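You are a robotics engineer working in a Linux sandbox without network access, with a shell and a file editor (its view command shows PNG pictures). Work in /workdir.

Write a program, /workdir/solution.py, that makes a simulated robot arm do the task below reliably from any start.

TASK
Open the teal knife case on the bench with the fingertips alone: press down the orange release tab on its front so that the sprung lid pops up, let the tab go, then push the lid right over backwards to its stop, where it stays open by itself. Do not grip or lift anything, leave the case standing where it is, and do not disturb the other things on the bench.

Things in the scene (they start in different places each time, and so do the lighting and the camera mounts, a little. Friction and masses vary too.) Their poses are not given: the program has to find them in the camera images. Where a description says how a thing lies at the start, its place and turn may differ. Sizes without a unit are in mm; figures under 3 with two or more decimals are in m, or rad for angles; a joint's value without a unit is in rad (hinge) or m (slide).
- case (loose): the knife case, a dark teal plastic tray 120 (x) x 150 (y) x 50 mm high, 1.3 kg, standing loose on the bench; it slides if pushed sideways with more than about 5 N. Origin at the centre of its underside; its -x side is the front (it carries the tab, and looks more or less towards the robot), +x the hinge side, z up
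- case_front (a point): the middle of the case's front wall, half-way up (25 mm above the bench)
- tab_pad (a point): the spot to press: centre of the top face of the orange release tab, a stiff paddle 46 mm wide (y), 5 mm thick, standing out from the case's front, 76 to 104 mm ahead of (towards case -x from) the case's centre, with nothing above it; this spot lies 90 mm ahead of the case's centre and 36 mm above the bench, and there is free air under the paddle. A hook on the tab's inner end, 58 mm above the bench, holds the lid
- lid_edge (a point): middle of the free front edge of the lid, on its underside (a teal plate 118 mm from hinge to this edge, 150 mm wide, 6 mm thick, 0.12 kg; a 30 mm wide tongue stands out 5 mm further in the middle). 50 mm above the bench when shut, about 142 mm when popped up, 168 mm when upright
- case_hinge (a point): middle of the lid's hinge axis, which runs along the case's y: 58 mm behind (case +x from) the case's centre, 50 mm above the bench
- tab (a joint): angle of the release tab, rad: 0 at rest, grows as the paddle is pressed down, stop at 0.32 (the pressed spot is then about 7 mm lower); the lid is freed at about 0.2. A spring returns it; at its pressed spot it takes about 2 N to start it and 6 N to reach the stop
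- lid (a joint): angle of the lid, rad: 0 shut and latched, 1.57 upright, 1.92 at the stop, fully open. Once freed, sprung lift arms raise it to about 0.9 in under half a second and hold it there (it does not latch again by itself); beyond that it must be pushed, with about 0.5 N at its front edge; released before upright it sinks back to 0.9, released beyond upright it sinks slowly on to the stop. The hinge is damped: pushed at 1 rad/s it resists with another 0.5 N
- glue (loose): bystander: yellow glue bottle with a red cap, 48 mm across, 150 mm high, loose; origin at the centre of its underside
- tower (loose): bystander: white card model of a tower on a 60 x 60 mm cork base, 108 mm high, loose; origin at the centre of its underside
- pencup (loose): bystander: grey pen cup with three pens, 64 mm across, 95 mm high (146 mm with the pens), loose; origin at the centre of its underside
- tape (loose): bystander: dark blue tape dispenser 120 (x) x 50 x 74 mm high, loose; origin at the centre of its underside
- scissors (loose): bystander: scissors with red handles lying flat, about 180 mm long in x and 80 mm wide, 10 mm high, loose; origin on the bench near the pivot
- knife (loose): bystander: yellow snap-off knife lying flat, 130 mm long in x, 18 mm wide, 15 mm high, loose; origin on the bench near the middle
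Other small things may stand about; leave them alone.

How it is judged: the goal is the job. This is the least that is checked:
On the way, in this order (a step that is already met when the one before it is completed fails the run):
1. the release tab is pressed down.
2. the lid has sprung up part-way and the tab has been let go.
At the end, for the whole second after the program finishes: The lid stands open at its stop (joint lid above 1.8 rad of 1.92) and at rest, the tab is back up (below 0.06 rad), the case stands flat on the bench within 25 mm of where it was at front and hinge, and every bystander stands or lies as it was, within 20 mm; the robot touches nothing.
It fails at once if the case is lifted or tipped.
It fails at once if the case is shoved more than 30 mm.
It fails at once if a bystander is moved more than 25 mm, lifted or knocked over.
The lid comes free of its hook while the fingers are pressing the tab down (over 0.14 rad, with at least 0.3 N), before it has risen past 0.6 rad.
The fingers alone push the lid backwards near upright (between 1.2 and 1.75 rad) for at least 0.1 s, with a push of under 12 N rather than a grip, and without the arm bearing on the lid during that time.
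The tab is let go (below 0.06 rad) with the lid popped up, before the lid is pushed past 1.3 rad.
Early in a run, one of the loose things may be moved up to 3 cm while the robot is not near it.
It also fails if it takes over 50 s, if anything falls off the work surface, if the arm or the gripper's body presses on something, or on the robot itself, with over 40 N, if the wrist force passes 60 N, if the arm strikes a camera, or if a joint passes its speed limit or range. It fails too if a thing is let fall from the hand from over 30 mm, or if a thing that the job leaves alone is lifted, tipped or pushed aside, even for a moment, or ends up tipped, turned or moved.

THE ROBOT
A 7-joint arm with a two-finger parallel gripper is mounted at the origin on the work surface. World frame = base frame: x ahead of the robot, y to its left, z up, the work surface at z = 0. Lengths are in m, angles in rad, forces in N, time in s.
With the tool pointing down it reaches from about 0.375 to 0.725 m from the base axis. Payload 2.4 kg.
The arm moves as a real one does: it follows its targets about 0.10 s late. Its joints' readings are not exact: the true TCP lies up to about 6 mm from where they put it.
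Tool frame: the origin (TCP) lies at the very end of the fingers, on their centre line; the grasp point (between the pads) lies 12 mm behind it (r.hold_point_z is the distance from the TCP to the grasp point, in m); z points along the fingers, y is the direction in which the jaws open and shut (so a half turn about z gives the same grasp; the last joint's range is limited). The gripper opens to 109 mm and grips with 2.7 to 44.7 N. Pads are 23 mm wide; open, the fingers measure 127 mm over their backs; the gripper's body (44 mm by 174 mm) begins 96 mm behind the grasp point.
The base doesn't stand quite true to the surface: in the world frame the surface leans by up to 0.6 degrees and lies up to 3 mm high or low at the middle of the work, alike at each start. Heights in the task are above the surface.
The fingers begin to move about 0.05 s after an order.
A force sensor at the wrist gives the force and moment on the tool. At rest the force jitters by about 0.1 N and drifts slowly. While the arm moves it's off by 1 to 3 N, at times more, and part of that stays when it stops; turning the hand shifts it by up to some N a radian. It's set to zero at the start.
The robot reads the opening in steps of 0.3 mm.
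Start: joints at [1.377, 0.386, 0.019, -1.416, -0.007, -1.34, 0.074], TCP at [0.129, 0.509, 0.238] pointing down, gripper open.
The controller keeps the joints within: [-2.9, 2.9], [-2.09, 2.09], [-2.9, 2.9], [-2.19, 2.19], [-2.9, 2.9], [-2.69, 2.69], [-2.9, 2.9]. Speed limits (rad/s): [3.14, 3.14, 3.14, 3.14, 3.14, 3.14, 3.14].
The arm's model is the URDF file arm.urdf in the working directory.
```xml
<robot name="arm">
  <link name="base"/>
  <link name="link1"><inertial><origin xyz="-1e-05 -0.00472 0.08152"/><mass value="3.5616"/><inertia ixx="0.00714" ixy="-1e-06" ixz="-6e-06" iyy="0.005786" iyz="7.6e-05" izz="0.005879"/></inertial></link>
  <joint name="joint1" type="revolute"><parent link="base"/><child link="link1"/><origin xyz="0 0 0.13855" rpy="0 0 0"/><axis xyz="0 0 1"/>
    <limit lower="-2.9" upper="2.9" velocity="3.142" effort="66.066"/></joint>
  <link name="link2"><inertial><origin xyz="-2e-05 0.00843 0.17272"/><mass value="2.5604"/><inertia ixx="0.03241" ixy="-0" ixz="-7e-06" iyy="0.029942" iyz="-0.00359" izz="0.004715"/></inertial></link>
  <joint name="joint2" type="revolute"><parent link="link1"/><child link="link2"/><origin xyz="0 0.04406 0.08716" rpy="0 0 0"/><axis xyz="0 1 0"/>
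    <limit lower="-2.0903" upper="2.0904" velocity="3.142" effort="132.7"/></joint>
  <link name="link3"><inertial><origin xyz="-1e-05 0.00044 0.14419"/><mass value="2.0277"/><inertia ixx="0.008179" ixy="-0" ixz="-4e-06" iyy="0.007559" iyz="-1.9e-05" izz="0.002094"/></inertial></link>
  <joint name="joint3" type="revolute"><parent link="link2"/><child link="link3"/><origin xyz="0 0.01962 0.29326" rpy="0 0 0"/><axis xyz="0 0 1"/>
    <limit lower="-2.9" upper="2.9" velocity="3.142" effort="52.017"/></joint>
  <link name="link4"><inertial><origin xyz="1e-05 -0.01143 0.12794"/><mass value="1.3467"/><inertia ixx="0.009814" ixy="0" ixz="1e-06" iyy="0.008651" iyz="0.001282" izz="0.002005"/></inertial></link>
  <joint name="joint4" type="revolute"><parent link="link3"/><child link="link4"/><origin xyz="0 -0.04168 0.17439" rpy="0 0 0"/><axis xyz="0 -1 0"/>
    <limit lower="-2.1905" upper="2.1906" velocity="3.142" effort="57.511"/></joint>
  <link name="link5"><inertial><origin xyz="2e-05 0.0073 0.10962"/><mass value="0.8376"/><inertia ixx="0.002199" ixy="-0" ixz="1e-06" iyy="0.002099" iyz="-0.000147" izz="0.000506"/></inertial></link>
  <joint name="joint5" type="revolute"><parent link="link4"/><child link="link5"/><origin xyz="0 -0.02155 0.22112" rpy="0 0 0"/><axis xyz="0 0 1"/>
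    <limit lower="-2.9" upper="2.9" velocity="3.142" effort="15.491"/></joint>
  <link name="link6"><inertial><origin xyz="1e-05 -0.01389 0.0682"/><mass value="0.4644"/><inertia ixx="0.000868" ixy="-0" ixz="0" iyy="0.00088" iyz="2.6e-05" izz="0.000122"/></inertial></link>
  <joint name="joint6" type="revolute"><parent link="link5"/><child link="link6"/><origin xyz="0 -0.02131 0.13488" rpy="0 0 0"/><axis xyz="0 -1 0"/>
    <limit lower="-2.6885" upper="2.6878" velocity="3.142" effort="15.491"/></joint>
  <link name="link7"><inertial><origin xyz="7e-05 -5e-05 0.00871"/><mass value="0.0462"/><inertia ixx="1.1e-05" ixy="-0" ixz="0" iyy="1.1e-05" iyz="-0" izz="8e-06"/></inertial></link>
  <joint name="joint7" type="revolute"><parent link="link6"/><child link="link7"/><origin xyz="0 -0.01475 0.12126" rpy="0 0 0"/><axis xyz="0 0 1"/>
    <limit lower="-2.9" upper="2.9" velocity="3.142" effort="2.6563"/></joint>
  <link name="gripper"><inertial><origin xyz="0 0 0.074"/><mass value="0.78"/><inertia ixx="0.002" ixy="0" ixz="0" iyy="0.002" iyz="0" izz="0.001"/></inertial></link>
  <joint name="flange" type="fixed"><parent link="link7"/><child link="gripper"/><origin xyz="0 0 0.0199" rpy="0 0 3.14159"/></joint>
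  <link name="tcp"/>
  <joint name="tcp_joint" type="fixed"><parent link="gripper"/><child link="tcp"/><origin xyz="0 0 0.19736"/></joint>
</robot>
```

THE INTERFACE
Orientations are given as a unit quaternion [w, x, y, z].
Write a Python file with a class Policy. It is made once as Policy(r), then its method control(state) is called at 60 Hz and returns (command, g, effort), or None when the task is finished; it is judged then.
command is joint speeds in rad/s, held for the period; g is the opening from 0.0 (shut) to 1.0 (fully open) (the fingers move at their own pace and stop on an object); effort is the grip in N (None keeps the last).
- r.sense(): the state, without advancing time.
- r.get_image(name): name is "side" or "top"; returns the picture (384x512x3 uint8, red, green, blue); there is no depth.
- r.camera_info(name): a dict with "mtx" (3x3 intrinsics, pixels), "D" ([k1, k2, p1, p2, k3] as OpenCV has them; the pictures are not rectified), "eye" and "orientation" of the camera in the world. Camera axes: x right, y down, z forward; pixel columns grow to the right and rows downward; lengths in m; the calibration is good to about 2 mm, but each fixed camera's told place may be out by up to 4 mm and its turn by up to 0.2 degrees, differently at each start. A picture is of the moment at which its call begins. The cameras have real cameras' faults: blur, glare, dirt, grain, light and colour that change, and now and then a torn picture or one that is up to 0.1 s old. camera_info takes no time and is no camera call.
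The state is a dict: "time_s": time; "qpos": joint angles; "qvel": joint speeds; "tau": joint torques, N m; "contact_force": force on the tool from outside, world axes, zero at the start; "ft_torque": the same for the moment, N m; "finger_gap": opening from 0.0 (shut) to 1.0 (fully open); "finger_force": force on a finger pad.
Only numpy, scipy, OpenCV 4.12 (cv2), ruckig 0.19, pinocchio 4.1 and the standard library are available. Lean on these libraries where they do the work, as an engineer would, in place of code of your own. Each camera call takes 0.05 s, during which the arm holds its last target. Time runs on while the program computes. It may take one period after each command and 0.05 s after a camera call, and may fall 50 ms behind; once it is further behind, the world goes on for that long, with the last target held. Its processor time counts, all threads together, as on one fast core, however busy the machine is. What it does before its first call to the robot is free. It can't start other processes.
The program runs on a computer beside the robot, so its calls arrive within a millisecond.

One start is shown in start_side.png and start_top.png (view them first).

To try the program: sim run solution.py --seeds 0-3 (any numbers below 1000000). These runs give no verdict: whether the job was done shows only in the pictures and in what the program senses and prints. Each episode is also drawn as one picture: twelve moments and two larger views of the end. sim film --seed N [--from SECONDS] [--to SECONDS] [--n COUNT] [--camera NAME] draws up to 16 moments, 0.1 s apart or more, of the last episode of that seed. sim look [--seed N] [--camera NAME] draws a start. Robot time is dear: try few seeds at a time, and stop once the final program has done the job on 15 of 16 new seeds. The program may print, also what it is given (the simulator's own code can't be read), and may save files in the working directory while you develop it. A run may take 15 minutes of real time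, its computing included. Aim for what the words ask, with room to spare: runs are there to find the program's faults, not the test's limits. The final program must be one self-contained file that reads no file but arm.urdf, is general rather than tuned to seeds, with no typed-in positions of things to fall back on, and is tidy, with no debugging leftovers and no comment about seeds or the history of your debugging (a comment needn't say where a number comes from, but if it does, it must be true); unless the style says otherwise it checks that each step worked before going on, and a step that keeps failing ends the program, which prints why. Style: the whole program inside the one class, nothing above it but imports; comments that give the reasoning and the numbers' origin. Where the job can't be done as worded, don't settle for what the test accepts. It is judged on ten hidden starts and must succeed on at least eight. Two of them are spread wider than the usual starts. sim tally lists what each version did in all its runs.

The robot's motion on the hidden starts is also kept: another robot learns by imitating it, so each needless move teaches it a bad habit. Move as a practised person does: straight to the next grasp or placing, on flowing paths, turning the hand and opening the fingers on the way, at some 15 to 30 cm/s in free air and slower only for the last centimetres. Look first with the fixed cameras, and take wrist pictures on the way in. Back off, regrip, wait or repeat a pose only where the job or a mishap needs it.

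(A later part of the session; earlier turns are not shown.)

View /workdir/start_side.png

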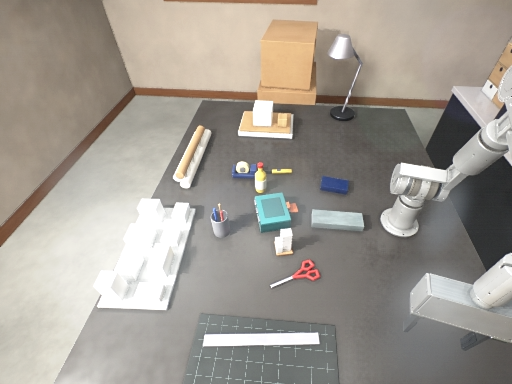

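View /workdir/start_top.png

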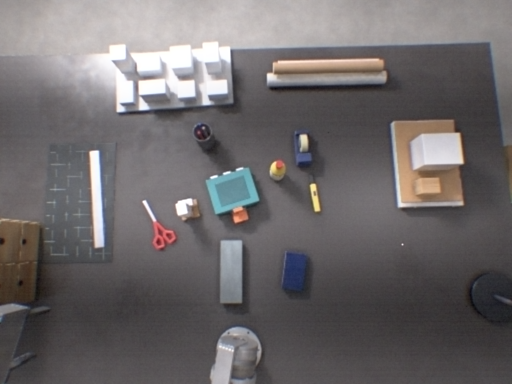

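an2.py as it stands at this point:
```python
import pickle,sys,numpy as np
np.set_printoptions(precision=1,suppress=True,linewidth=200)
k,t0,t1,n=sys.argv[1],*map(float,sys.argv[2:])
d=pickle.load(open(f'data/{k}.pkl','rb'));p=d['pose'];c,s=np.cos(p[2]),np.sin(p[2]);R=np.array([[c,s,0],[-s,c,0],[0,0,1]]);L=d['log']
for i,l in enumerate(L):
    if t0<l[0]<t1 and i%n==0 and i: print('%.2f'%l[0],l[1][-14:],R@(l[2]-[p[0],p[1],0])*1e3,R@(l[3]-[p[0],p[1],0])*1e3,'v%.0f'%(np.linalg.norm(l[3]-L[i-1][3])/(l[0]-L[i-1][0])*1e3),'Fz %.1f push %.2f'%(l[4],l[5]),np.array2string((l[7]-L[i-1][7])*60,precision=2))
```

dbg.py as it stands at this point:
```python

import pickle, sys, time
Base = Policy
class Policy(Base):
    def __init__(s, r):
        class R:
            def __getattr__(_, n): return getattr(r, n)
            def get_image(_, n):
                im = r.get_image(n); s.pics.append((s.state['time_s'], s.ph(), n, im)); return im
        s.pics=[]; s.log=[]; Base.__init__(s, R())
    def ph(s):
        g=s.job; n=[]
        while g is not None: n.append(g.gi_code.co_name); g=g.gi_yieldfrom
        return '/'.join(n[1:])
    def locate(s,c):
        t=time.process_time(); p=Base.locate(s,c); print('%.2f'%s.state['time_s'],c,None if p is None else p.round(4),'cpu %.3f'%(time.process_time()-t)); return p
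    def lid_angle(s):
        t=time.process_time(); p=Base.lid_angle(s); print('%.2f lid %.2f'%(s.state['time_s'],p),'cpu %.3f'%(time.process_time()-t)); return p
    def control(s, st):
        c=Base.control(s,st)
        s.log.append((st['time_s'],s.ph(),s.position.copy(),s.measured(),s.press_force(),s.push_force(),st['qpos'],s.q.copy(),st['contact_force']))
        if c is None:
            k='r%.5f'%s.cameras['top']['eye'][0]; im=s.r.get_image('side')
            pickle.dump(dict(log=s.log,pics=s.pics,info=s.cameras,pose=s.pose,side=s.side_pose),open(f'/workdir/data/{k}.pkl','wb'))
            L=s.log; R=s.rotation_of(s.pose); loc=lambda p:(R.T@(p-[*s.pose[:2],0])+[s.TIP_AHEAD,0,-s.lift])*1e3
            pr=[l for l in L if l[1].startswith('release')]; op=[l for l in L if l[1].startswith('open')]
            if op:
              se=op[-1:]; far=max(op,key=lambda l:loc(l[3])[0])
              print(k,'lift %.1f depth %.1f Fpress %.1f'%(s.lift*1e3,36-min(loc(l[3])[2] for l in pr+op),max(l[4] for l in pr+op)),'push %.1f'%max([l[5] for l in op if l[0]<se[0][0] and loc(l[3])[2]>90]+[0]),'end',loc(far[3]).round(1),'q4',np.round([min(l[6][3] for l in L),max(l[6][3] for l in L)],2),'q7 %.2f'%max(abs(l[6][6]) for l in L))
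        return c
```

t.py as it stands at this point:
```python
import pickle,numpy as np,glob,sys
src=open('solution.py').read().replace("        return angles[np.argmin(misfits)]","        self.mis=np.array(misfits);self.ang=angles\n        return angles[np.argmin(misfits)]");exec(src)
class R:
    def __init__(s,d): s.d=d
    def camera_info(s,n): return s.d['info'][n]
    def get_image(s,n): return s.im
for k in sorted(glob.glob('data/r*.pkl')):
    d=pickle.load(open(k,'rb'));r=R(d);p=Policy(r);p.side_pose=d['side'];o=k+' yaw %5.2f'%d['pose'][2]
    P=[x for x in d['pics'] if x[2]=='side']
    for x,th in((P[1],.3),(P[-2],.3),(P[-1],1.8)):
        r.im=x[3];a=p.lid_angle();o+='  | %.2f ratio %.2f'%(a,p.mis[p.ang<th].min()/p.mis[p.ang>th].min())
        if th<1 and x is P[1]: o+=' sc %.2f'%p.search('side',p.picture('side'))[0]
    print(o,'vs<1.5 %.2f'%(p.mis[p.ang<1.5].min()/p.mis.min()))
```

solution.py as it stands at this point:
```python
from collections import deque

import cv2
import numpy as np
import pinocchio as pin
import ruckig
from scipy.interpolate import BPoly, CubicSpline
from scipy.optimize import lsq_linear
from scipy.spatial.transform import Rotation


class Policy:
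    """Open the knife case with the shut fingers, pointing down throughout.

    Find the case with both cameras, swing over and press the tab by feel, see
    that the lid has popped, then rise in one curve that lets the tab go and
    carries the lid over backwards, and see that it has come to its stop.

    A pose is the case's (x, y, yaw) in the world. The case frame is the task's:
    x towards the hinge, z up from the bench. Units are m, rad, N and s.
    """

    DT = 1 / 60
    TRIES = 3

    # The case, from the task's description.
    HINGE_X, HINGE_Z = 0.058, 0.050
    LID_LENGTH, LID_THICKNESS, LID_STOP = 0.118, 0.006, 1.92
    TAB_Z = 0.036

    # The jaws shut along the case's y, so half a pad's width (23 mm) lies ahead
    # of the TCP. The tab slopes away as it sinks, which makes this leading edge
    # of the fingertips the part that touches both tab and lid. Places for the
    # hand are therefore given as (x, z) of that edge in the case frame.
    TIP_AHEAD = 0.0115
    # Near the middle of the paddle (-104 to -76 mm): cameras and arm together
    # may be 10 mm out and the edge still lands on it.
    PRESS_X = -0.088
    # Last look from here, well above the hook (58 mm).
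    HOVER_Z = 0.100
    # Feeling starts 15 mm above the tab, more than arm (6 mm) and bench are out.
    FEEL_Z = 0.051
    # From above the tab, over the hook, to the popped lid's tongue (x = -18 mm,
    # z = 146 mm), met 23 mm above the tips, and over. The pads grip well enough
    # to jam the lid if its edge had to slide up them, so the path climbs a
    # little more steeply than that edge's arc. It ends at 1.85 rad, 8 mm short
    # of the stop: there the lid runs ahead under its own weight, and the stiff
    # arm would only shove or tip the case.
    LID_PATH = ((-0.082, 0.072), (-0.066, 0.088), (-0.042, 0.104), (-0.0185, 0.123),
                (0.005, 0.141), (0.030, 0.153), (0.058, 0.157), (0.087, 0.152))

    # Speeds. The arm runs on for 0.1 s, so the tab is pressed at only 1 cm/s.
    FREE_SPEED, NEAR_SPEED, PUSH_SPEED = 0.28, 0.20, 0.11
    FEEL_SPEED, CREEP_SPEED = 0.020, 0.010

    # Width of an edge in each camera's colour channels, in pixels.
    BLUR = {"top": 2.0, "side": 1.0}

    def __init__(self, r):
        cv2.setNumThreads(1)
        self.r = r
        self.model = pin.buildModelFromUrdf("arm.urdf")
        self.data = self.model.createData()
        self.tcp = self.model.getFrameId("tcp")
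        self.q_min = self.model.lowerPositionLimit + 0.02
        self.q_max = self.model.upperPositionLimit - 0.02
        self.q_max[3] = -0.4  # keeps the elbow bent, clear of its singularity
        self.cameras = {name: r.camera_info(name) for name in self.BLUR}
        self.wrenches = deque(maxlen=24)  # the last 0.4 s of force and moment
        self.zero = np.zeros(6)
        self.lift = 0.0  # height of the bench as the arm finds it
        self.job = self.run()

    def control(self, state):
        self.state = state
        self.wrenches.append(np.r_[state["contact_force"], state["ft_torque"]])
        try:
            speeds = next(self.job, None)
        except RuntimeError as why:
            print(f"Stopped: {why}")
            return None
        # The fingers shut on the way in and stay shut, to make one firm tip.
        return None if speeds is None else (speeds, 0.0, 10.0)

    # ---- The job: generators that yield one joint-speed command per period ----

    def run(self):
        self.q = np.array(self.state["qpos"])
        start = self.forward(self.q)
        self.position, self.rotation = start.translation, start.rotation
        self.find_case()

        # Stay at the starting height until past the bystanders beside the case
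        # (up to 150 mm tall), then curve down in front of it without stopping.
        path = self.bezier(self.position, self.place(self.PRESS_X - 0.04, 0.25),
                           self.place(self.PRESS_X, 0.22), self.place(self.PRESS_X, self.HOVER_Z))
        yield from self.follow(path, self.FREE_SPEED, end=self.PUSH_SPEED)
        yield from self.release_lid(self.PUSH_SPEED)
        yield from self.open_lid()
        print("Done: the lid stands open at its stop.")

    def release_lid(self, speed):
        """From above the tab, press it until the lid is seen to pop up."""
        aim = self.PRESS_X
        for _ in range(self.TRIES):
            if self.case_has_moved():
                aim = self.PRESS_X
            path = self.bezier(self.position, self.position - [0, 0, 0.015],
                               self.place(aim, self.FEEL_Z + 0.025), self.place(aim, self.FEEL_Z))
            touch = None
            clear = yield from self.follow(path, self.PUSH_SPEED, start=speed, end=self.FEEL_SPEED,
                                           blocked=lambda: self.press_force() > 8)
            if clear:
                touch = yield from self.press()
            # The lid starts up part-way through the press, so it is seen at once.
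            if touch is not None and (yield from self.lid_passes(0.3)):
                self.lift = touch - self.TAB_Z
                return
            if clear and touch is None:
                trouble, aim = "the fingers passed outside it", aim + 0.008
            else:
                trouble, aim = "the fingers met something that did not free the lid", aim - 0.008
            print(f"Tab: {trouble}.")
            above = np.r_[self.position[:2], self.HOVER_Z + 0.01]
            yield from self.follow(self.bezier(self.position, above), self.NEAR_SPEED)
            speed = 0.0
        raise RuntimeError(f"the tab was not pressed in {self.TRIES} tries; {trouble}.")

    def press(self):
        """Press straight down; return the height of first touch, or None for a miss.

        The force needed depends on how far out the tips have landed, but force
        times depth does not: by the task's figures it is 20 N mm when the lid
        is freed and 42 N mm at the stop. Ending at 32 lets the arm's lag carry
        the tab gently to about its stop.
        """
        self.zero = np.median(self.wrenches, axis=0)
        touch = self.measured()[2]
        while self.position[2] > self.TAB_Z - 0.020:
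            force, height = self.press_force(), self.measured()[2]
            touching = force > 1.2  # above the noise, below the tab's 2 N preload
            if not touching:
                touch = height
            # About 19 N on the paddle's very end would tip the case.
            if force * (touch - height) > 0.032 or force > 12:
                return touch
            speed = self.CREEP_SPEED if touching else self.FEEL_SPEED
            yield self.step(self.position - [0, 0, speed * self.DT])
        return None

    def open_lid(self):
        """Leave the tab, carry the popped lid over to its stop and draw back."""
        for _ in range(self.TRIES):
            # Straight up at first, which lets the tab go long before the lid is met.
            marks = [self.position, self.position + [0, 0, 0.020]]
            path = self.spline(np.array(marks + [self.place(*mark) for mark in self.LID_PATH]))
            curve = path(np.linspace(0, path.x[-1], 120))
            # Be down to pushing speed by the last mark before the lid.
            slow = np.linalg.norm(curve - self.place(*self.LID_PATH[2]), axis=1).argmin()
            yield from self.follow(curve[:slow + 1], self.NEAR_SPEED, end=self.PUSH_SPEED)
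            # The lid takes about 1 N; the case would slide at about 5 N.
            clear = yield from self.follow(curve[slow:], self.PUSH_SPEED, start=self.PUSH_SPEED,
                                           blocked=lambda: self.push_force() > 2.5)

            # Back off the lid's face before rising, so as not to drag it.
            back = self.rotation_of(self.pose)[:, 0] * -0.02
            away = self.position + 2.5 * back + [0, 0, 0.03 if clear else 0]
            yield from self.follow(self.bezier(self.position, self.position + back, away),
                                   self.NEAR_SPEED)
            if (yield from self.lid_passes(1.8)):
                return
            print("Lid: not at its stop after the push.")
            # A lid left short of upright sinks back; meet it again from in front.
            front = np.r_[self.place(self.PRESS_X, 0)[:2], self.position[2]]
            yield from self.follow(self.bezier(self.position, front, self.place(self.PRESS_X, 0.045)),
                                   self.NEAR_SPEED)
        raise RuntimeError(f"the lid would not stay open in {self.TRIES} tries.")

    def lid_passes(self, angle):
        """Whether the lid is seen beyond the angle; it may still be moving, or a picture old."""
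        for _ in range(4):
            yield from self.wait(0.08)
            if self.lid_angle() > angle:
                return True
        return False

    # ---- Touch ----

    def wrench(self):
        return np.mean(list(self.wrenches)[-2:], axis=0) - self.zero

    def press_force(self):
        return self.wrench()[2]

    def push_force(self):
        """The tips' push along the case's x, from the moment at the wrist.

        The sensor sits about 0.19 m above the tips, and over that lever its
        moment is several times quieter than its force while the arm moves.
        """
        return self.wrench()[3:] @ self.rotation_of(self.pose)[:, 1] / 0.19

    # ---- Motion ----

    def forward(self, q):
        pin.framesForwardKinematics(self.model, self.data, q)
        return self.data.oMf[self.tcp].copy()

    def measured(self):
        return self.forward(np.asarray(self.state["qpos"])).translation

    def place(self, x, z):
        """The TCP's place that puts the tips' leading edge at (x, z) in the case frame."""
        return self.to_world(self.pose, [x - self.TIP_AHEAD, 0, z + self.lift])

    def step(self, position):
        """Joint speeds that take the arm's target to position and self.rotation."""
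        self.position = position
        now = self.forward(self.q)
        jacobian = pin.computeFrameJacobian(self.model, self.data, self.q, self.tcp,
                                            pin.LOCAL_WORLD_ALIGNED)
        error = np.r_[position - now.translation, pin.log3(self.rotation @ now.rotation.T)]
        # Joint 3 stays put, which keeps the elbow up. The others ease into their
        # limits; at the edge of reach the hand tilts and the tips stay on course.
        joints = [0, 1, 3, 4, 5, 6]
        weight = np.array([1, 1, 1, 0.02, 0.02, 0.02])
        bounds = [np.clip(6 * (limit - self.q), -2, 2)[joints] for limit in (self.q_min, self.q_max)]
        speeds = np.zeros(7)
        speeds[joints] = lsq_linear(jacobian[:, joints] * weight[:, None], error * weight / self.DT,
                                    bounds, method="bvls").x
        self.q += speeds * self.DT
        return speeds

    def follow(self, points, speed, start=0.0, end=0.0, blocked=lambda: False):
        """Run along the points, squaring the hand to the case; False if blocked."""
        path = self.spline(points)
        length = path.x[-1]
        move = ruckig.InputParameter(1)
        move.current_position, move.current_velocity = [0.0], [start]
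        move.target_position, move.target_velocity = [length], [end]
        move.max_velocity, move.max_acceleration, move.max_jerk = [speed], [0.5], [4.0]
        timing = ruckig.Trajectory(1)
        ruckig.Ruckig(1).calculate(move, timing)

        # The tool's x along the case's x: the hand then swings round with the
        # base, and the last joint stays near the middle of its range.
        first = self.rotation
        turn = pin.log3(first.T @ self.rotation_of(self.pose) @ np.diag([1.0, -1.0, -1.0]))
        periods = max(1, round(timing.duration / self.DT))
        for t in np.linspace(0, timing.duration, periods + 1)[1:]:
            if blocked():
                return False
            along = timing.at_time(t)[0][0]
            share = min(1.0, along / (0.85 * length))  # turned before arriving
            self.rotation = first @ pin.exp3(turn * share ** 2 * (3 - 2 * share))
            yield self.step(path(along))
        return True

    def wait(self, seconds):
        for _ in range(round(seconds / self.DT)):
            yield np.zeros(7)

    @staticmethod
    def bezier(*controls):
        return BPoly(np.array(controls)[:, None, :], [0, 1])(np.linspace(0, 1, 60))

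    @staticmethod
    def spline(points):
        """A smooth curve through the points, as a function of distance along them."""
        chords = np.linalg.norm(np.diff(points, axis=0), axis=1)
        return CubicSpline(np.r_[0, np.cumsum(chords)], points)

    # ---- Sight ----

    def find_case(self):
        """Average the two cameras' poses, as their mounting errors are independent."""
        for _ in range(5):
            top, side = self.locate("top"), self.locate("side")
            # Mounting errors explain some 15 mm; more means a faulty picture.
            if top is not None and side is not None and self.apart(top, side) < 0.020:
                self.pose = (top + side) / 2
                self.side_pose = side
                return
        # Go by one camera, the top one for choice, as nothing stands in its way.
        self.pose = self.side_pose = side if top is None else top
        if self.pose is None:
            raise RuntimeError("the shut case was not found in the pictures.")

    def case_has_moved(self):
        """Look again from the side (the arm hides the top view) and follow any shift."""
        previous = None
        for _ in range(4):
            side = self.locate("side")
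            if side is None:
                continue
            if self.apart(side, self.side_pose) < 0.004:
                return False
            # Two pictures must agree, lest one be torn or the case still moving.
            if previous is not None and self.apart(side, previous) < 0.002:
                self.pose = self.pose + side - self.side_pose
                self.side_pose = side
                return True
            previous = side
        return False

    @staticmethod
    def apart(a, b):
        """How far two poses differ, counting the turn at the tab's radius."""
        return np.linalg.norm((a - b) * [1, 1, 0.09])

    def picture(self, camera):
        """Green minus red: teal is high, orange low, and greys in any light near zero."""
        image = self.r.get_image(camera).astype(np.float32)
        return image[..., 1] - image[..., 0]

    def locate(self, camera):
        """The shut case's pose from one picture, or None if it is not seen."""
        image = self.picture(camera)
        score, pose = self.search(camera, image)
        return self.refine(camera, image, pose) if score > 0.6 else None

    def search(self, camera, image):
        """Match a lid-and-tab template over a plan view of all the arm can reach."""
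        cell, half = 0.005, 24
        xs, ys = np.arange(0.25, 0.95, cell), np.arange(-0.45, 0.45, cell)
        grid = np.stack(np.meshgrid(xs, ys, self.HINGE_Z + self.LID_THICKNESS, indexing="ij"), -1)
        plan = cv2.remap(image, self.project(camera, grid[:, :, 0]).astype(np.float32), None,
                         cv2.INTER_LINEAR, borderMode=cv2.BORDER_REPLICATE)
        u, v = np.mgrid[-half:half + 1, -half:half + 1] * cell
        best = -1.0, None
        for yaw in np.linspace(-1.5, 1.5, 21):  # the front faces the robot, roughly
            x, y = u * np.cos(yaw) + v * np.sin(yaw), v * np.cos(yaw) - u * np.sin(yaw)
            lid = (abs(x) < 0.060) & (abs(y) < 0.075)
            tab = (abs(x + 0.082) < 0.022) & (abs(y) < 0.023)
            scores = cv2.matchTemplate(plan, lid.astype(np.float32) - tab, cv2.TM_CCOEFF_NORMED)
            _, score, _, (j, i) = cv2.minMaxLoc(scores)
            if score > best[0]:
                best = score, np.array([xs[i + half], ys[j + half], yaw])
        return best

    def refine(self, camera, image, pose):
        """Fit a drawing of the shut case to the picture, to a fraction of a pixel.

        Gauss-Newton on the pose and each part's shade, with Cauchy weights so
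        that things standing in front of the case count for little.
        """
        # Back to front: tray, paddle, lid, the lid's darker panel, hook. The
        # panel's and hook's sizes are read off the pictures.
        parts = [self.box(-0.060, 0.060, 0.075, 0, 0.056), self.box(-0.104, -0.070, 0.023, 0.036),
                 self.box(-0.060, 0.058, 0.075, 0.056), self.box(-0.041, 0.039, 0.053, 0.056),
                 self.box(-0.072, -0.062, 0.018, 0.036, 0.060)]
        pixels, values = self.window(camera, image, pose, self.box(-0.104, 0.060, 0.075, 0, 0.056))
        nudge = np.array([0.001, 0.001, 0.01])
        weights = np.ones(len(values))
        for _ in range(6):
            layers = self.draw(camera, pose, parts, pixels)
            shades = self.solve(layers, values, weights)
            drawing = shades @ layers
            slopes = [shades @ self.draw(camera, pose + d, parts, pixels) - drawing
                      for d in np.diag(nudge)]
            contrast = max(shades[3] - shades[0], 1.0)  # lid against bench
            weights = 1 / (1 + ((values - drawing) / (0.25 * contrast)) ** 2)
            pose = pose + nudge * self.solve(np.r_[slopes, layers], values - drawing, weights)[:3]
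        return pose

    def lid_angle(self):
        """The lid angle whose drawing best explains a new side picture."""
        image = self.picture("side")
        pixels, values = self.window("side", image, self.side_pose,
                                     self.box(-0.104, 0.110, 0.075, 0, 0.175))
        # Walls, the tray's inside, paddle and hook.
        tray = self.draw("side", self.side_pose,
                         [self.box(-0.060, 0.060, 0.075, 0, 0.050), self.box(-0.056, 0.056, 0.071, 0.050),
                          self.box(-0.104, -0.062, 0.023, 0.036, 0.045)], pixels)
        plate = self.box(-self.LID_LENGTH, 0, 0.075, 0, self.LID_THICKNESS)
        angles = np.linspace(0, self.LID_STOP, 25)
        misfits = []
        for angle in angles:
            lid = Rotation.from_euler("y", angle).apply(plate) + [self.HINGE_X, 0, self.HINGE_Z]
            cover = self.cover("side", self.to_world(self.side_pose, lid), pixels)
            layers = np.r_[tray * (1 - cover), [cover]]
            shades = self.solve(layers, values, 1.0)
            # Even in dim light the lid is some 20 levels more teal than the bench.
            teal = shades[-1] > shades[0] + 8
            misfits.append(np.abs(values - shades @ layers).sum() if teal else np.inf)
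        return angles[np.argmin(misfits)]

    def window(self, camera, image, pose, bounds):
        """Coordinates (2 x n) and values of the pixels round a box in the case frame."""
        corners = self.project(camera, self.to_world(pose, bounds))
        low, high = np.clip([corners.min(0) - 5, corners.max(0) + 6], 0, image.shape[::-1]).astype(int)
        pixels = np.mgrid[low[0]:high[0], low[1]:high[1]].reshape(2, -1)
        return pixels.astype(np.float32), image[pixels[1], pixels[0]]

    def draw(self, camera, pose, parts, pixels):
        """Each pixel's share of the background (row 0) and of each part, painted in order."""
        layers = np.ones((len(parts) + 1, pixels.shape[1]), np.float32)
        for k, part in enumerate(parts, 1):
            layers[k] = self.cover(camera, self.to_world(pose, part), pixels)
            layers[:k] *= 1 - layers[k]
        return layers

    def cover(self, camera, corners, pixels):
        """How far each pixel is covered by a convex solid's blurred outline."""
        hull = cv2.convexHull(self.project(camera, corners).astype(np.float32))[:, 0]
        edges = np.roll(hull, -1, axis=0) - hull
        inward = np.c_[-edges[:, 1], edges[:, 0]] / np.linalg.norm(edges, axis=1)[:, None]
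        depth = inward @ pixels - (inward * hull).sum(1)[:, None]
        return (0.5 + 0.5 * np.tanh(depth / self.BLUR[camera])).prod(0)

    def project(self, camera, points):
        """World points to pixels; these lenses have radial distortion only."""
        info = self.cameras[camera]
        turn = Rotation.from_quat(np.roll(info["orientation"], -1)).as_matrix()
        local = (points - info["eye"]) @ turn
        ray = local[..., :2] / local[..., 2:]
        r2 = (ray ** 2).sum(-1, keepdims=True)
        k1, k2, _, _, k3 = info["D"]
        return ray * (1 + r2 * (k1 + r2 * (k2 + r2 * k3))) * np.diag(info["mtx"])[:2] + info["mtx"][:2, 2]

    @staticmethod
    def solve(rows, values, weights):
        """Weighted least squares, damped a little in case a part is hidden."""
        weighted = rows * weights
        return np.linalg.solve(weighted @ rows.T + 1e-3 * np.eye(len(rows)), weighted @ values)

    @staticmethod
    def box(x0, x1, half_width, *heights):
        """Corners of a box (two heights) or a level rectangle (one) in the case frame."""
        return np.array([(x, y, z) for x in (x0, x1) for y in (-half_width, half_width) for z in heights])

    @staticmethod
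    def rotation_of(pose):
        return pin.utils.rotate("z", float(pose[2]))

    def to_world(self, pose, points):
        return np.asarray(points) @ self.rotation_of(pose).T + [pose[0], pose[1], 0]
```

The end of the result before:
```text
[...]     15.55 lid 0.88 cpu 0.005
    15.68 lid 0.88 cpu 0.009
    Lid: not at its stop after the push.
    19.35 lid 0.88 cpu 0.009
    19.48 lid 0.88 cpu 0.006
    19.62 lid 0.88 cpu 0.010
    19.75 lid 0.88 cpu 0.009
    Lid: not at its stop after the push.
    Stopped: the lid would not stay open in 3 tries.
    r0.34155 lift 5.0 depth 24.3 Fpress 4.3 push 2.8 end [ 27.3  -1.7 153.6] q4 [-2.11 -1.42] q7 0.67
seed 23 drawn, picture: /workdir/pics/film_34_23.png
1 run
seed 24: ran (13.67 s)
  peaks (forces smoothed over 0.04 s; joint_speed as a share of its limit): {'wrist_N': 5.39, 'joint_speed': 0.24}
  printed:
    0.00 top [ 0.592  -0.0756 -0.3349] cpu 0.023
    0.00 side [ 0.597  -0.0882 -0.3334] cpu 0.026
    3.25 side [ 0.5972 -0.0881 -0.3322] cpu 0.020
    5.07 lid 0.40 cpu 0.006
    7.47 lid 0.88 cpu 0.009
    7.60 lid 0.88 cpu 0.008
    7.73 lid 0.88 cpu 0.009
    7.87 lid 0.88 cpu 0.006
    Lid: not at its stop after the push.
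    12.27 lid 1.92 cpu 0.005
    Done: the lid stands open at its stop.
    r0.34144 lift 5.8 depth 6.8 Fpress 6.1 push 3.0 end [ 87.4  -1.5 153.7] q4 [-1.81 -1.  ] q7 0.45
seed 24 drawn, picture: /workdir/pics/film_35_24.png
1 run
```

```bash
cd /workdir; cat > ov.py <<'E'
import pickle,sys,numpy as np,cv2
from solution import *
class R:
    def __init__(s,d): s.d=d
    def camera_info(s,n): return s.d['info'][n]
T=[]
for k in sys.argv[1:]:
  d=pickle.load(open(f'data/{k}.pkl','rb'));p=Policy(R(d))
  for t,ph,n,im in d['pics']:
    if n!='side':continue
    u=p.project(n,p.to_world(d['side'],[0,0,.09])).astype(int)-45
    c=cv2.resize(im[u[1]:u[1]+90,u[0]:u[0]+90],(450,450),interpolation=cv2.INTER_CUBIC)
    lid=Rotation.from_euler('y',1.92).apply(p.box(-.118,0,.075,0))+[.058,0,.05]
    for q in np.r_[p.box(-.06,.06,.075,0,.05),p.box(-.104,-.076,.023,.036),lid]: cv2.circle(c,tuple(((p.project(n,p.to_world(d['side'],q))-u+.5)*5).astype(int)),2,(255,0,255),-1)
    T.append(cv2.putText(c,'%.2f'%t,(5,15),0,.5,(255,255,0)))
T+=[T[0]*0]*(-len(T)%4)
cv2.imwrite('m.png',np.vstack([np.hstack(T[i:i+4]) for i in range(0,len(T),4)])[...,::-1])
E
python3 ov.py r0.35037; python3 an2.py r0.34155 9.8 10.8 3
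```

View /workdir/m.png

```text
9.85 pen_lid/follow [-32.2  -0.  126.1] [-42.7   0.3 119.3] v109 Fz -0.2 push -0.02 [-0.08  0.06  0.    0.33  0.   -0.27 -0.08]
9.90 pen_lid/follow [-28.    0.  129.6] [-38.4   0.3 122.9] v110 Fz 0.5 push 0.02 [-0.08  0.06  0.    0.33  0.   -0.27 -0.08]
9.95 pen_lid/follow [-23.8   0.  133.1] [-34.2   0.2 126.4] v109 Fz 0.2 push -0.04 [-0.07  0.06  0.    0.33  0.   -0.27 -0.08]
10.00 pen_lid/follow [-19.5  -0.  136.5] [-30.    0.2 129.9] v111 Fz -0.7 push -0.02 [-0.07  0.07  0.    0.34 -0.   -0.27 -0.08]
10.05 pen_lid/follow [-15.2   0.  139.9] [-25.8   0.2 133.5] v111 Fz 0.1 push -0.06 [-0.07  0.08  0.    0.34 -0.   -0.26 -0.08]
10.10 pen_lid/follow [-10.7  -0.  143.1] [-21.5   0.3 136.9] v109 Fz -0.5 push 0.04 [-0.08  0.09  0.    0.34 -0.   -0.26 -0.08]
10.15 pen_lid/follow [ -6.2  -0.  146.2] [-17.2   0.3 140.2] v109 Fz -0.7 push -0.03 [-0.08  0.1   0.    0.35 -0.   -0.25 -0.08]
10.20 pen_lid/follow [ -1.5  -0.  149. ] [-12.7   0.3 143.5] v108 Fz 0.2 push -0.02 [-0.08  0.11  0.    0.35 -0.   -0.24 -0.08]
10.25 pen_lid/follow [  3.3   0.  151.7] [ -8.3   0.3 146.5] v101 Fz 0.6 push 0.15 [-0.08  0.12  0.    0.35 -0.   -0.23 -0.08]
10.30 pen_lid/follow [  8.3   0.  154.1] [ -5.3  -0.1 149.3] v86 Fz -0.5 push 0.83 [-0.08  0.13  0.    0.36 -0.   -0.22 -0.08]
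10.35 pen_lid/follow [ 13.3  -0.  156.2] [ -1.    0.1 151.9] v98 Fz 0.3 push 1.81 [-0.08  0.15  0.    0.36 -0.   -0.21 -0.08]
10.40 pen_lid/follow [ 15.    0.  156.8] [  3.4   0.2 154.5] v106 Fz 2.3 push 2.79 [ 0. -0.  0. -0.  0.  0.  0.]
10.45 pen_lid/follow [ 14.7   0.  156.8] [  8.6   0.4 156.4] v102 Fz 2.1 push 1.66 [ 0.01 -0.02  0.   -0.03  0.    0.01  0.01]
10.50 pen_lid/follow [ 13.5   0.  156.8] [ 11.9   0.  157.3] v54 Fz 1.3 push 0.62 [ 0.02 -0.06  0.   -0.09  0.    0.03  0.02]
10.55 pen_lid/follow [ 11.    0.  156.8] [ 12.8  -0.2 157.5] v5 Fz 0.6 push 0.32 [ 0.04 -0.1   0.   -0.16  0.    0.06  0.04]
10.60 pen_lid/follow [  7.4   0.  156.8] [ 12.8  -0.2 157.5] v8 Fz 0.6 push 0.40 [ 0.06 -0.15  0.   -0.23  0.    0.08  0.06]
10.65 pen_lid/follow [  2.4  -0.  156.8] [ 12.3  -0.4 157. ] v17 Fz -0.3 push 0.27 [ 0.08 -0.19  0.   -0.3   0.    0.11  0.08]
10.70 pen_lid/follow [ -3.5   0.  156.8] [  9.6  -1.2 156.8] v83 Fz 0.5 push -0.39 [ 0.1  -0.22  0.   -0.34  0.    0.12  0.1 ]
10.75 pen_lid/follow [ -9.9   0.  156.8] [  4.6  -1.5 156.8] v107 Fz -0.3 push -0.15 [ 0.11 -0.23  0.   -0.36  0.    0.12  0.11]
```

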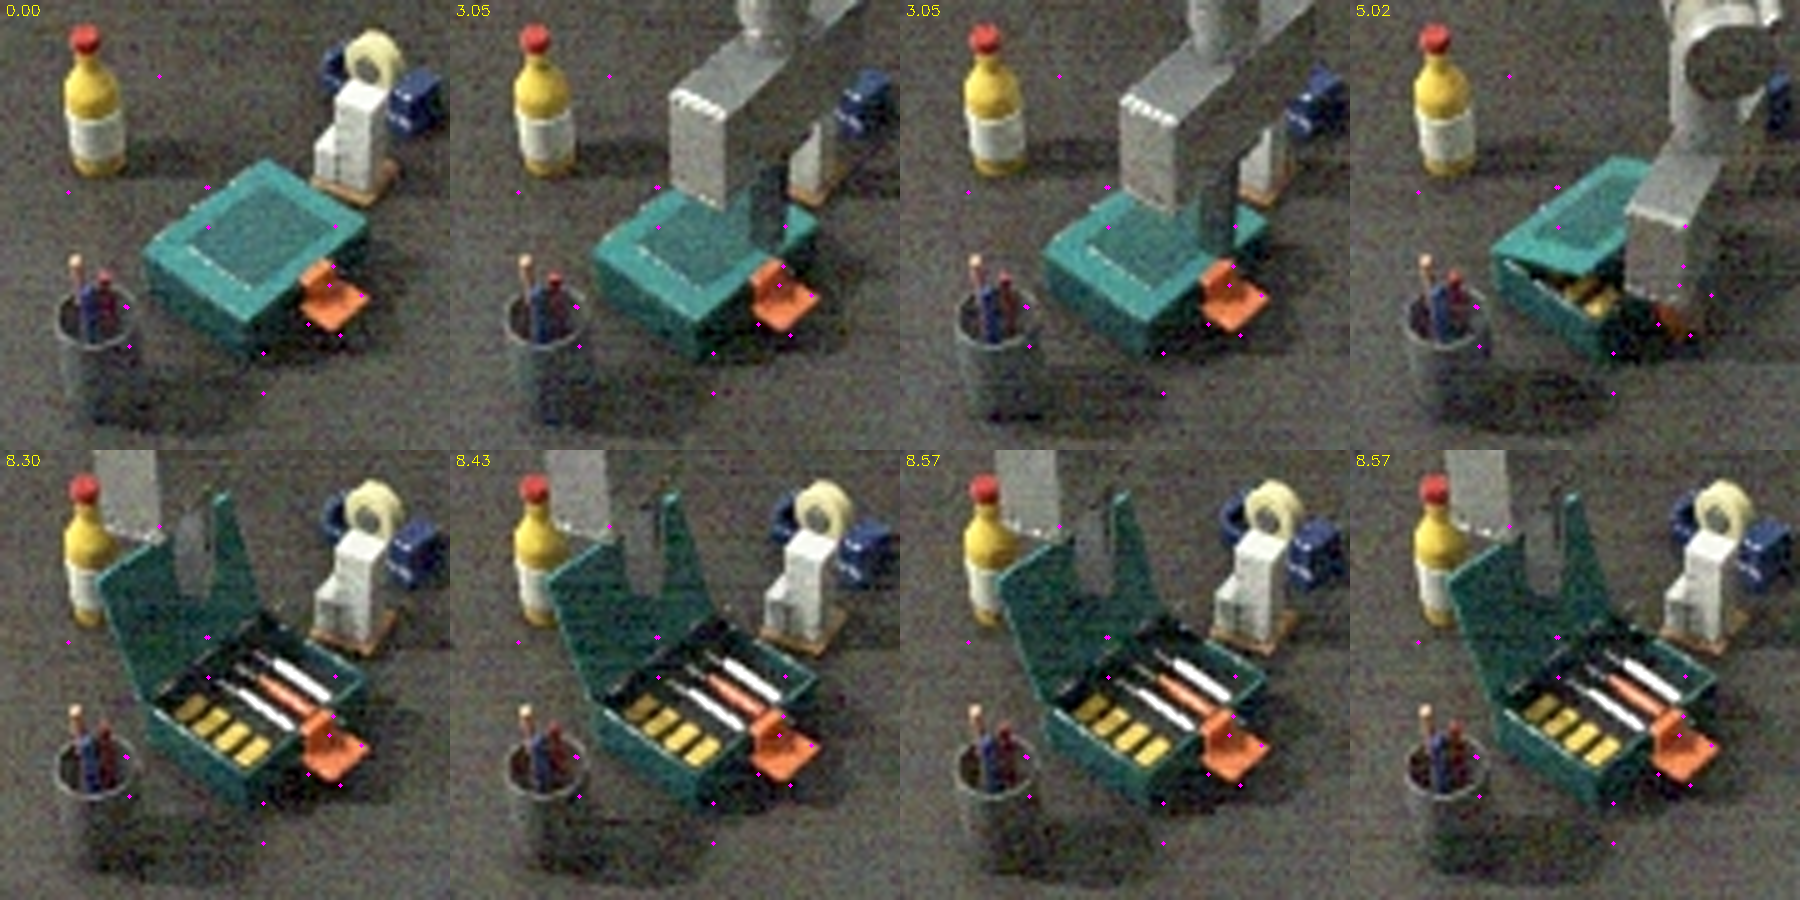

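```bash
cd /workdir; python3 - <<'E'
s=open('solution.py').read()
def rep(a,b):
    global s
    assert s.count(a)==1,a
    s=s.replace(a,b)
a=s.index('    def picture(self'); b=s.index('    def refine(')
s=s[:a]+'''    def picture(self, camera):
        """Green minus red: teal is high, orange low, and greys in any light near zero.

        The hand can hide much of the case, so its pixels are blanked with NaN.
        """
        hand = self.forward(np.asarray(self.r.sense()["qpos"]))
        colour = self.r.get_image(camera).astype(np.float32)
        image = colour[..., 1] - colour[..., 0]
        # Shut fingers, gripper body and wrist in the tool frame, some 8 mm oversize.
        for part in (self.box(-0.020, 0.020, 0.017, -0.108, 0.008),
                     self.box(-0.030, 0.030, 0.095, -0.200, -0.100),
                     self.box(-0.050, 0.050, 0.050, -0.380, -0.200)):
            corners = self.project(camera, part @ hand.rotation.T + hand.translation)
            cv2.fillConvexPoly(image, cv2.convexHull(corners.round().astype(np.int32)), np.nan)
        return image

    def locate(self, camera, centre=(0.6, 0.0), reach=0.32):
        """The shut case's pose from one picture, or None if it is not seen.

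        It is sought within reach of centre: by default, wherever the arm can work.
        """
        image = self.picture(camera)
        score, pose = self.search(camera, image, centre, reach)
        return self.refine(camera, image, pose) if score > 0.6 else None

    def search(self, camera, image, centre, reach):
        """Match a lid-and-tab template over a plan view at the height of the lid."""
        cell, half = 0.005, 24
        span = np.arange(-reach - half * cell, reach + half * cell, cell)
        xs, ys = centre[0] + span, centre[1] + span
        grid = np.stack(np.meshgrid(xs, ys, self.HINGE_Z + self.LID_THICKNESS, indexing="ij"), -1)
        plan = cv2.remap(image, self.project(camera, grid[:, :, 0]).astype(np.float32), None,
                         cv2.INTER_LINEAR, borderMode=cv2.BORDER_REPLICATE)
        seen, plan = np.isfinite(plan).astype(np.float32), np.nan_to_num(plan)
        u, v = np.mgrid[-half:half + 1, -half:half + 1] * cell

        def sums(field, kernel):
            return cv2.matchTemplate(field, kernel.astype(np.float32), cv2.TM_CCORR)

        # Normalised correlation, taken over the pixels that are seen.
        count, total, squares = (sums(field, np.ones_like(u)) for field in (seen, plan, plan ** 2))
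        count = np.maximum(count, 0.3 * u.size)
        best = -1.0, None
        for yaw in np.linspace(-1.5, 1.5, 21):  # the front faces the robot, roughly
            x, y = u * np.cos(yaw) + v * np.sin(yaw), v * np.cos(yaw) - u * np.sin(yaw)
            lid = (abs(x) < 0.060) & (abs(y) < 0.075)
            tab = (abs(x + 0.082) < 0.022) & (abs(y) < 0.023)
            template = 1.0 * lid - tab
            mean = sums(seen, template) / count
            spread = (squares - total ** 2 / count) * (sums(seen, template ** 2) - count * mean ** 2)
            scores = (sums(plan, template) - total * mean) / np.sqrt(np.maximum(spread, count ** 2))
            _, score, _, (j, i) = cv2.minMaxLoc(scores)
            if score > best[0]:
                best = score, np.array([xs[i + half], ys[j + half], yaw])
        return best

'''+s[b:]
rep('''        return pixels.astype(np.float32), image[pixels[1], pixels[0]]''','''        values = image[pixels[1], pixels[0]]
        seen = np.isfinite(values)
        return pixels[:, seen].astype(np.float32), values[seen]''')
rep("values of the pixels round a box","values of the visible pixels round a box")
rep('''            side = self.locate("side")
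''','''            side = self.locate("side", self.side_pose, 0.05)  # it may be moved by 3 cm
''')
a=s.index('    def release_lid('); b=s.index('    def press(')
s=s[:a]+'''    def release_lid(self, speed):
        """From above the tab, press it until the lid is seen to pop up."""
        for _ in range(self.TRIES):
            self.look_again()
            path = self.bezier(self.position, self.position - [0, 0, 0.015],
                               self.place(self.PRESS_X, self.FEEL_Z + 0.025),
                               self.place(self.PRESS_X, self.FEEL_Z))
            clear = yield from self.follow(path, self.PUSH_SPEED, start=speed, end=self.FEEL_SPEED,
                                           blocked=lambda: self.press_force() > 8)
            touch = (yield from self.press()) if clear else None
            # The lid starts up part-way through the press, so it is seen at once.
            if touch is not None and (yield from self.lid_passes(0.3)):
                self.lift = touch - self.TAB_Z
                return

            if clear and touch is None:
                trouble, shift = "the fingers passed outside it", 0.012
            else:
                trouble, shift = "the fingers met something that did not free the lid", -0.010
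            print(f"Tab: {trouble}.")
            above = np.r_[self.position[:2], self.HOVER_Z + 0.01]
            yield from self.follow(self.bezier(self.position, above), self.NEAR_SPEED)
            speed = 0.0
            # Unless it has been moved, the case is further or nearer than it looked.
            if not self.look_again():
                self.pose = np.r_[self.to_world(self.pose, [shift, 0, 0])[:2], self.pose[2]]
        raise RuntimeError(f"the tab was not pressed in {self.TRIES} tries; {trouble}.")

'''+s[b:]
rep('''        for _ in range(self.TRIES):
            self.look_again()
''','''        self.look_again()
        for _ in range(self.TRIES):
''')
rep('''    def case_has_moved(self):
        """Look again from the side (the arm hides the top view) and follow any shift."""''','''    def look_again(self):
        """Follow any shift of the case, seen from the side (the arm hides the top view).

        Returns whether it had moved.
        """''')
rep("self.push_force() > 2.5","self.push_force() > 3.5")
open('solution.py','w').write(s)
d=open('dbg.py').read()
d=d.replace("def locate(s,c):","def locate(s,c,*a):").replace("Base.locate(s,c)","Base.locate(s,c,*a)")
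open('dbg.py','w').write(d)
E
cat > t3.py <<'E'
import pickle,numpy as np,glob,time
np.set_printoptions(linewidth=220,precision=1,suppress=True)
from solution import *
class R:
    def __init__(s,d): s.d=d
    def camera_info(s,n): return s.d['info'][n]
    def get_image(s,n): return s.im
    def sense(s): return {'qpos':s.q}
    def set(s,x): s.im=x[3];s.q=min(s.d['log'],key=lambda l:abs(l[0]-x[0]))[6]
rng=np.random.default_rng(0)
for k in sorted(glob.glob('data/r*.pkl')):
    d=pickle.load(open(k,'rb'));r=R(d);p=Policy(r)
    r.set(d['pics'][0]);t=time.time();top=p.locate('top');t=time.time()-t
    P=[x for x in d['pics'] if x[2]=='side'];r.set(P[0]);a=p.side_pose=p.locate('side')
    r.set(P[1]);E=[]
    for i in range(6):
        c=a[:2]+rng.uniform(-.03,.03,2);t1=time.time();E.append((p.locate('side',c,.05)-a)*[1e3,1e3,90]);t1=time.time()-t1
    sc=p.search('side',p.picture('side'),a,.05)[0];A=[]
    for x in P[1:]: r.set(x);A.append(round(float(p.lid_angle()),2))
    print(k,'%.2f'%a[2],(top-a)*[1e3,1e3,90],'late',np.abs(E).max(0),'sc %.2f t %.3f %.3f'%(sc,t,t1),A[:8])
E
OMP_NUM_THREADS=1 python3 t3.py
```

```text
data/r0.31680.pkl -0.13 [-3.4 -0.7 -0.9] late [0.1 0.3 0. ] sc 0.90 t 0.044 0.037 [0.0, 0.48, 1.92, 1.92]
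data/r0.32018.pkl -0.25 [-3.  -2.6 -0.7] late [0.1 0.2 0.1] sc 0.81 t 0.033 0.044 [0.32, 0.56, 1.92, 1.92]
data/r0.32430.pkl -0.32 [0.3 0.5 0.5] late [0.5 0.5 0.8] sc 0.81 t 0.033 0.037 [0.32, 0.4, 1.92, 1.92]
data/r0.32656.pkl -0.13 [-8.5  3.6  0. ] late [0.1 0.1 0. ] sc 0.90 t 0.031 0.035 [0.08, 0.56, 1.92, 1.92]
data/r0.32760.pkl 0.08 [ 4.1 -5.  -2.1] late [0.1 0.1 0. ] sc 0.86 t 0.027 0.035 [0.0, 0.48, 1.92, 1.92]
data/r0.32843.pkl -0.40 [-0.5  0.1 -1.3] late [0.2 0.7 0.3] sc 0.90 t 0.031 0.037 [0.32, 0.56, 1.92, 1.92]
data/r0.32921.pkl -0.20 [-1.7 -3.5  0.5] late [0.1 0.1 0.1] sc 0.90 t 0.031 0.036 [0.08, 0.48, 1.92, 1.92]
data/r0.33912.pkl 0.45 [-1.6  3.5 -0.8] late [0.1 0.1 0.1] sc 0.86 t 0.035 0.037 [0.0, 0.4, 1.92, 1.92]
data/r0.34144.pkl -0.33 [-5.  12.7 -0.1] late [0.2 0.4 0.6] sc 0.81 t 0.032 0.035 [0.32, 0.4, 0.88, 0.88, 0.88, 0.88, 1.92, 1.92]
data/r0.34155.pkl -0.42 [ 1.4 -0.4 -1.4] late [0.3 0.2 0.8] sc 0.85 t 0.033 0.037 [0.32, 0.32, 0.64, 0.88, 0.88, 0.88, 0.88, 0.88]
data/r0.34248.pkl 0.01 [ 1.1  0.4 -0.9] late [0.1 0.  0. ] sc 0.89 t 0.031 0.038 [0.08, 0.48, 1.92, 1.92]
data/r0.34994.pkl -0.10 [-3.2  5.8  0.6] late [0.1 0.  0.1] sc 0.90 t 0.031 0.036 [0.08, 0.4, 1.92, 1.92]
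data/r0.35037.pkl -0.67 [ 5.9  2.5 -1.3] late [6.6 8.  8.5] sc 0.85 t 0.033 0.043 [0.24, 0.24, 0.4, 1.92, 1.92, 1.92, 1.92]
data/r0.35048.pkl -0.30 [ 2.3  4.7 -0.9] late [0.1 0.4 0.4] sc 0.87 t 0.035 0.037 [0.32, 0.56, 1.92, 1.92]
data/r0.35282.pkl 0.18 [ 5.3  2.3 -1.4] late [0.  0.1 0.1] sc 0.85 t 0.033 0.037 [0.08, 0.48, 1.92, 1.92]
data/r0.35516.pkl -0.47 [ 0.8 -5.3 -0.4] late [0.  0.2 0.5] sc 0.86 t 0.033 0.038 [0.32, 0.56, 1.92, 1.92]
data/r0.35648.pkl 0.04 [-1.9 -1.2 -0.7] late [0.  0.1 0.1] sc 0.85 t 0.034 0.040 [0.0, 0.56, 1.92, 1.92]
```

```bash
cd /workdir; cat > t4.py <<'E'
exec(open('t3.py').read().split('rng=')[0])
T=[]
for k in('r0.35037','r0.35516'):
  d=pickle.load(open(f'data/{k}.pkl','rb'));r=R(d);p=Policy(r);P=[x for x in d['pics'] if x[2]=='side'];r.set(P[0]);a=p.locate('side')
  r.set(P[1]);f=p.picture('side')
  for i in range(4):
    sc,b=p.search('side',f,a[:2]+i*.0013,.05);o=[(b-a)*[1e3,1e3,90]]
    for j in range(3): b=p.refine('side',f,b);o.append((b-a)*[1e3,1e3,90])
    print(round(sc,2),*o)
  print('from truth',(p.refine('side',f,a)-a)*[1e3,1e3,90])
  u=p.project('side',p.to_world(a,[0,0,.09])).astype(int)-45
  g=np.dstack([np.clip(128+1.5*np.nan_to_num(f,nan=-200),0,255).astype(np.uint8)]*3);m=r.im.copy();m[np.isnan(f),0]+=50
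  T.append(np.hstack([cv2.resize(x[u[1]:u[1]+90,u[0]:u[0]+90],(540,540),interpolation=0) for x in(m,g)]))
cv2.imwrite('m.png',np.vstack(T)[...,::-1])
E
python3 t4.py
```

View /workdir/m.png

```text
0.85 [10.  15.   6.3] [4.7 5.3 5.7] [0.4 0.4 0.6] [0.2 0.3 0.6]
0.85 [ 1.3  6.3 -7.2] [0.4 0.6 0.4] [0.2 0.3 0.6] [0.2 0.3 0.6]
0.85 [ 2.6  7.6 -7.2] [0.5 0.7 0.3] [0.2 0.3 0.6] [0.2 0.3 0.6]
0.85 [ 8.9 13.9  6.3] [3.3 3.7 3.9] [0.3 0.3 0.6] [0.2 0.3 0.6]
from truth [0.2 0.3 0.6]
0.86 [0.  5.  1.4] [-0.   0.1 -0.5] [-0.   0.  -0.4] [-0.   0.  -0.4]
0.86 [1.3 6.3 1.4] [-0.   0.2 -0.5] [-0.   0.  -0.4] [-0.   0.  -0.4]
0.86 [2.6 7.6 1.4] [-0.   0.2 -0.6] [-0.   0.  -0.4] [-0.   0.  -0.4]
0.86 [3.9 8.9 1.4] [ 0.   0.2 -0.6] [-0.   0.  -0.4] [-0.   0.  -0.4]
from truth [-0.   0.  -0.4]
```

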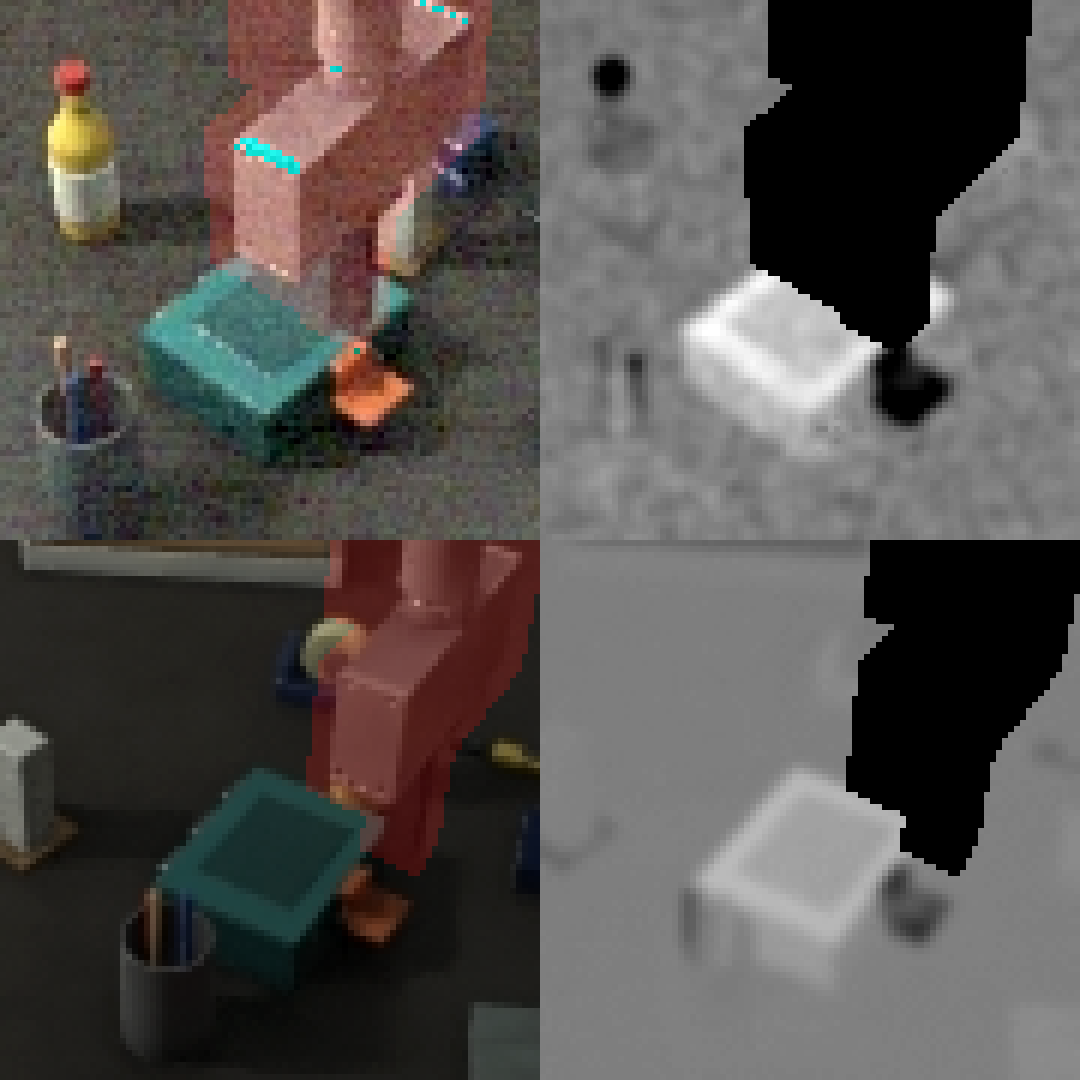

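```bash
cd /workdir; python3 - <<'E'
s=open('solution.py').read()
def rep(a,b):
    global s
    assert s.count(a)==1,a
    s=s.replace(a,b)
rep('''    def locate(self, camera, centre=(0.6, 0.0), reach=0.32):''','''    def locate(self, camera, centre=(0.6, 0.0, 0.0), reach=0.32, turn=1.5):''')
rep('''        It is sought within reach of centre: by default, wherever the arm can work.
''','''        It is sought within reach and turn of the pose centre: by default wherever
        the arm can work, with the front to any side but the far one.
''')
rep("self.search(camera, image, centre, reach)","self.search(camera, image, centre, reach, turn)")
rep("def search(self, camera, image, centre, reach):","def search(self, camera, image, centre, reach, turn):")
rep("for yaw in np.linspace(-1.5, 1.5, 21):  # the front faces the robot, roughly","for yaw in centre[2] + np.arange(-turn, turn + 0.01, 0.15):")
rep("self.side_pose, 0.05)  #","self.side_pose, 0.05, 0.45)  #")
rep("        for _ in range(6):\n            layers","        for _ in range(20):\n            layers")
rep('''            pose = pose + nudge * self.solve(np.r_[slopes, layers], values - drawing, weights)[:3]
''','''            change = nudge * self.solve(np.r_[slopes, layers], values - drawing, weights)[:3]
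            pose = pose + change
            if self.apart(change, 0) < 0.0001:
                break
''')
rep('''        plate = self.box(''','''        # The inside is about as grey as the bench, so the two share one shade.
        tray = np.array([tray[0] + tray[2], tray[1], tray[3]])
        plate = self.box(''')
open('solution.py','w').write(s)
E
sed -i "s/c=a\[:2\]+rng.uniform(-.03,.03,2)/c=a+rng.uniform(-.03,.03,3)*[1,1,10]/; s/c,.05)/c,.05,.45)/; s/a,.05)/a,.05,.45)/" t3.py; OMP_NUM_THREADS=1 python3 t3.py
```

```text
data/r0.31680.pkl -0.13 [-3.4 -0.7 -0.9] late [0.1 0.3 0.1] sc 0.89 t 0.031 0.018 [0.0, 0.48, 1.92, 1.92]
data/r0.32018.pkl -0.25 [-3.  -2.6 -0.7] late [0.2 0.2 0.1] sc 0.80 t 0.028 0.021 [0.0, 0.56, 1.92, 1.92]
data/r0.32430.pkl -0.32 [0.3 0.5 0.5] late [0.6 0.6 0.7] sc 0.82 t 0.025 0.036 [0.0, 0.4, 1.92, 1.92]
data/r0.32656.pkl -0.13 [-8.6  3.6  0. ] late [0.1 0.1 0. ] sc 0.89 t 0.031 0.022 [0.08, 0.56, 1.92, 1.92]
data/r0.32760.pkl 0.08 [ 4.  -5.  -2.1] late [0.1 0.1 0.1] sc 0.87 t 0.033 0.022 [0.0, 0.48, 1.92, 1.92]
data/r0.32843.pkl -0.40 [-0.5  0.1 -1.3] late [0.1 0.3 0.2] sc 0.90 t 0.032 0.024 [0.0, 0.56, 1.92, 1.92]
data/r0.32921.pkl -0.20 [-1.7 -3.5  0.6] late [0.1 0.1 0.1] sc 0.90 t 0.028 0.020 [0.0, 0.48, 1.92, 1.92]
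data/r0.33912.pkl 0.45 [-1.6  3.5 -0.8] late [0.  0.1 0.1] sc 0.86 t 0.029 0.020 [0.0, 0.48, 1.92, 1.92]
data/r0.34144.pkl -0.33 [-5.  12.7 -0.1] late [0.2 0.5 0.5] sc 0.80 t 0.029 0.025 [0.0, 0.4, 0.88, 0.88, 0.88, 0.88, 1.92, 1.92]
data/r0.34155.pkl -0.42 [ 1.4 -0.4 -1.5] late [0.3 0.1 0.6] sc 0.85 t 0.027 0.027 [0.0, 0.0, 0.64, 0.88, 0.88, 0.88, 0.88, 0.88]
data/r0.34248.pkl 0.01 [ 1.1  0.4 -0.9] late [0.2 0.  0.1] sc 0.90 t 0.023 0.020 [0.0, 0.48, 1.92, 1.92]
data/r0.34994.pkl -0.10 [-3.2  5.8  0.6] late [0.1 0.  0.1] sc 0.90 t 0.026 0.018 [0.0, 0.4, 1.92, 1.92]
data/r0.35037.pkl -0.67 [ 5.9  2.6 -1.4] late [0.3 0.4 0.6] sc 0.85 t 0.028 0.035 [0.0, 0.0, 0.4, 1.92, 1.92, 1.92, 1.92]
data/r0.35048.pkl -0.30 [ 2.3  4.6 -0.9] late [0.1 0.2 0.3] sc 0.87 t 0.028 0.024 [0.0, 0.56, 1.92, 1.92]
data/r0.35282.pkl 0.18 [ 5.3  2.2 -1.4] late [0.  0.1 0.1] sc 0.85 t 0.026 0.025 [0.0, 0.48, 1.92, 1.92]
data/r0.35516.pkl -0.47 [ 0.8 -5.3 -0.4] late [0.  0.1 0.5] sc 0.86 t 0.029 0.026 [0.0, 0.56, 1.92, 1.92]
data/r0.35648.pkl 0.04 [-1.9 -1.2 -0.7] late [0.  0.1 0.1] sc 0.86 t 0.030 0.024 [0.0, 0.56, 1.92, 1.92]
```

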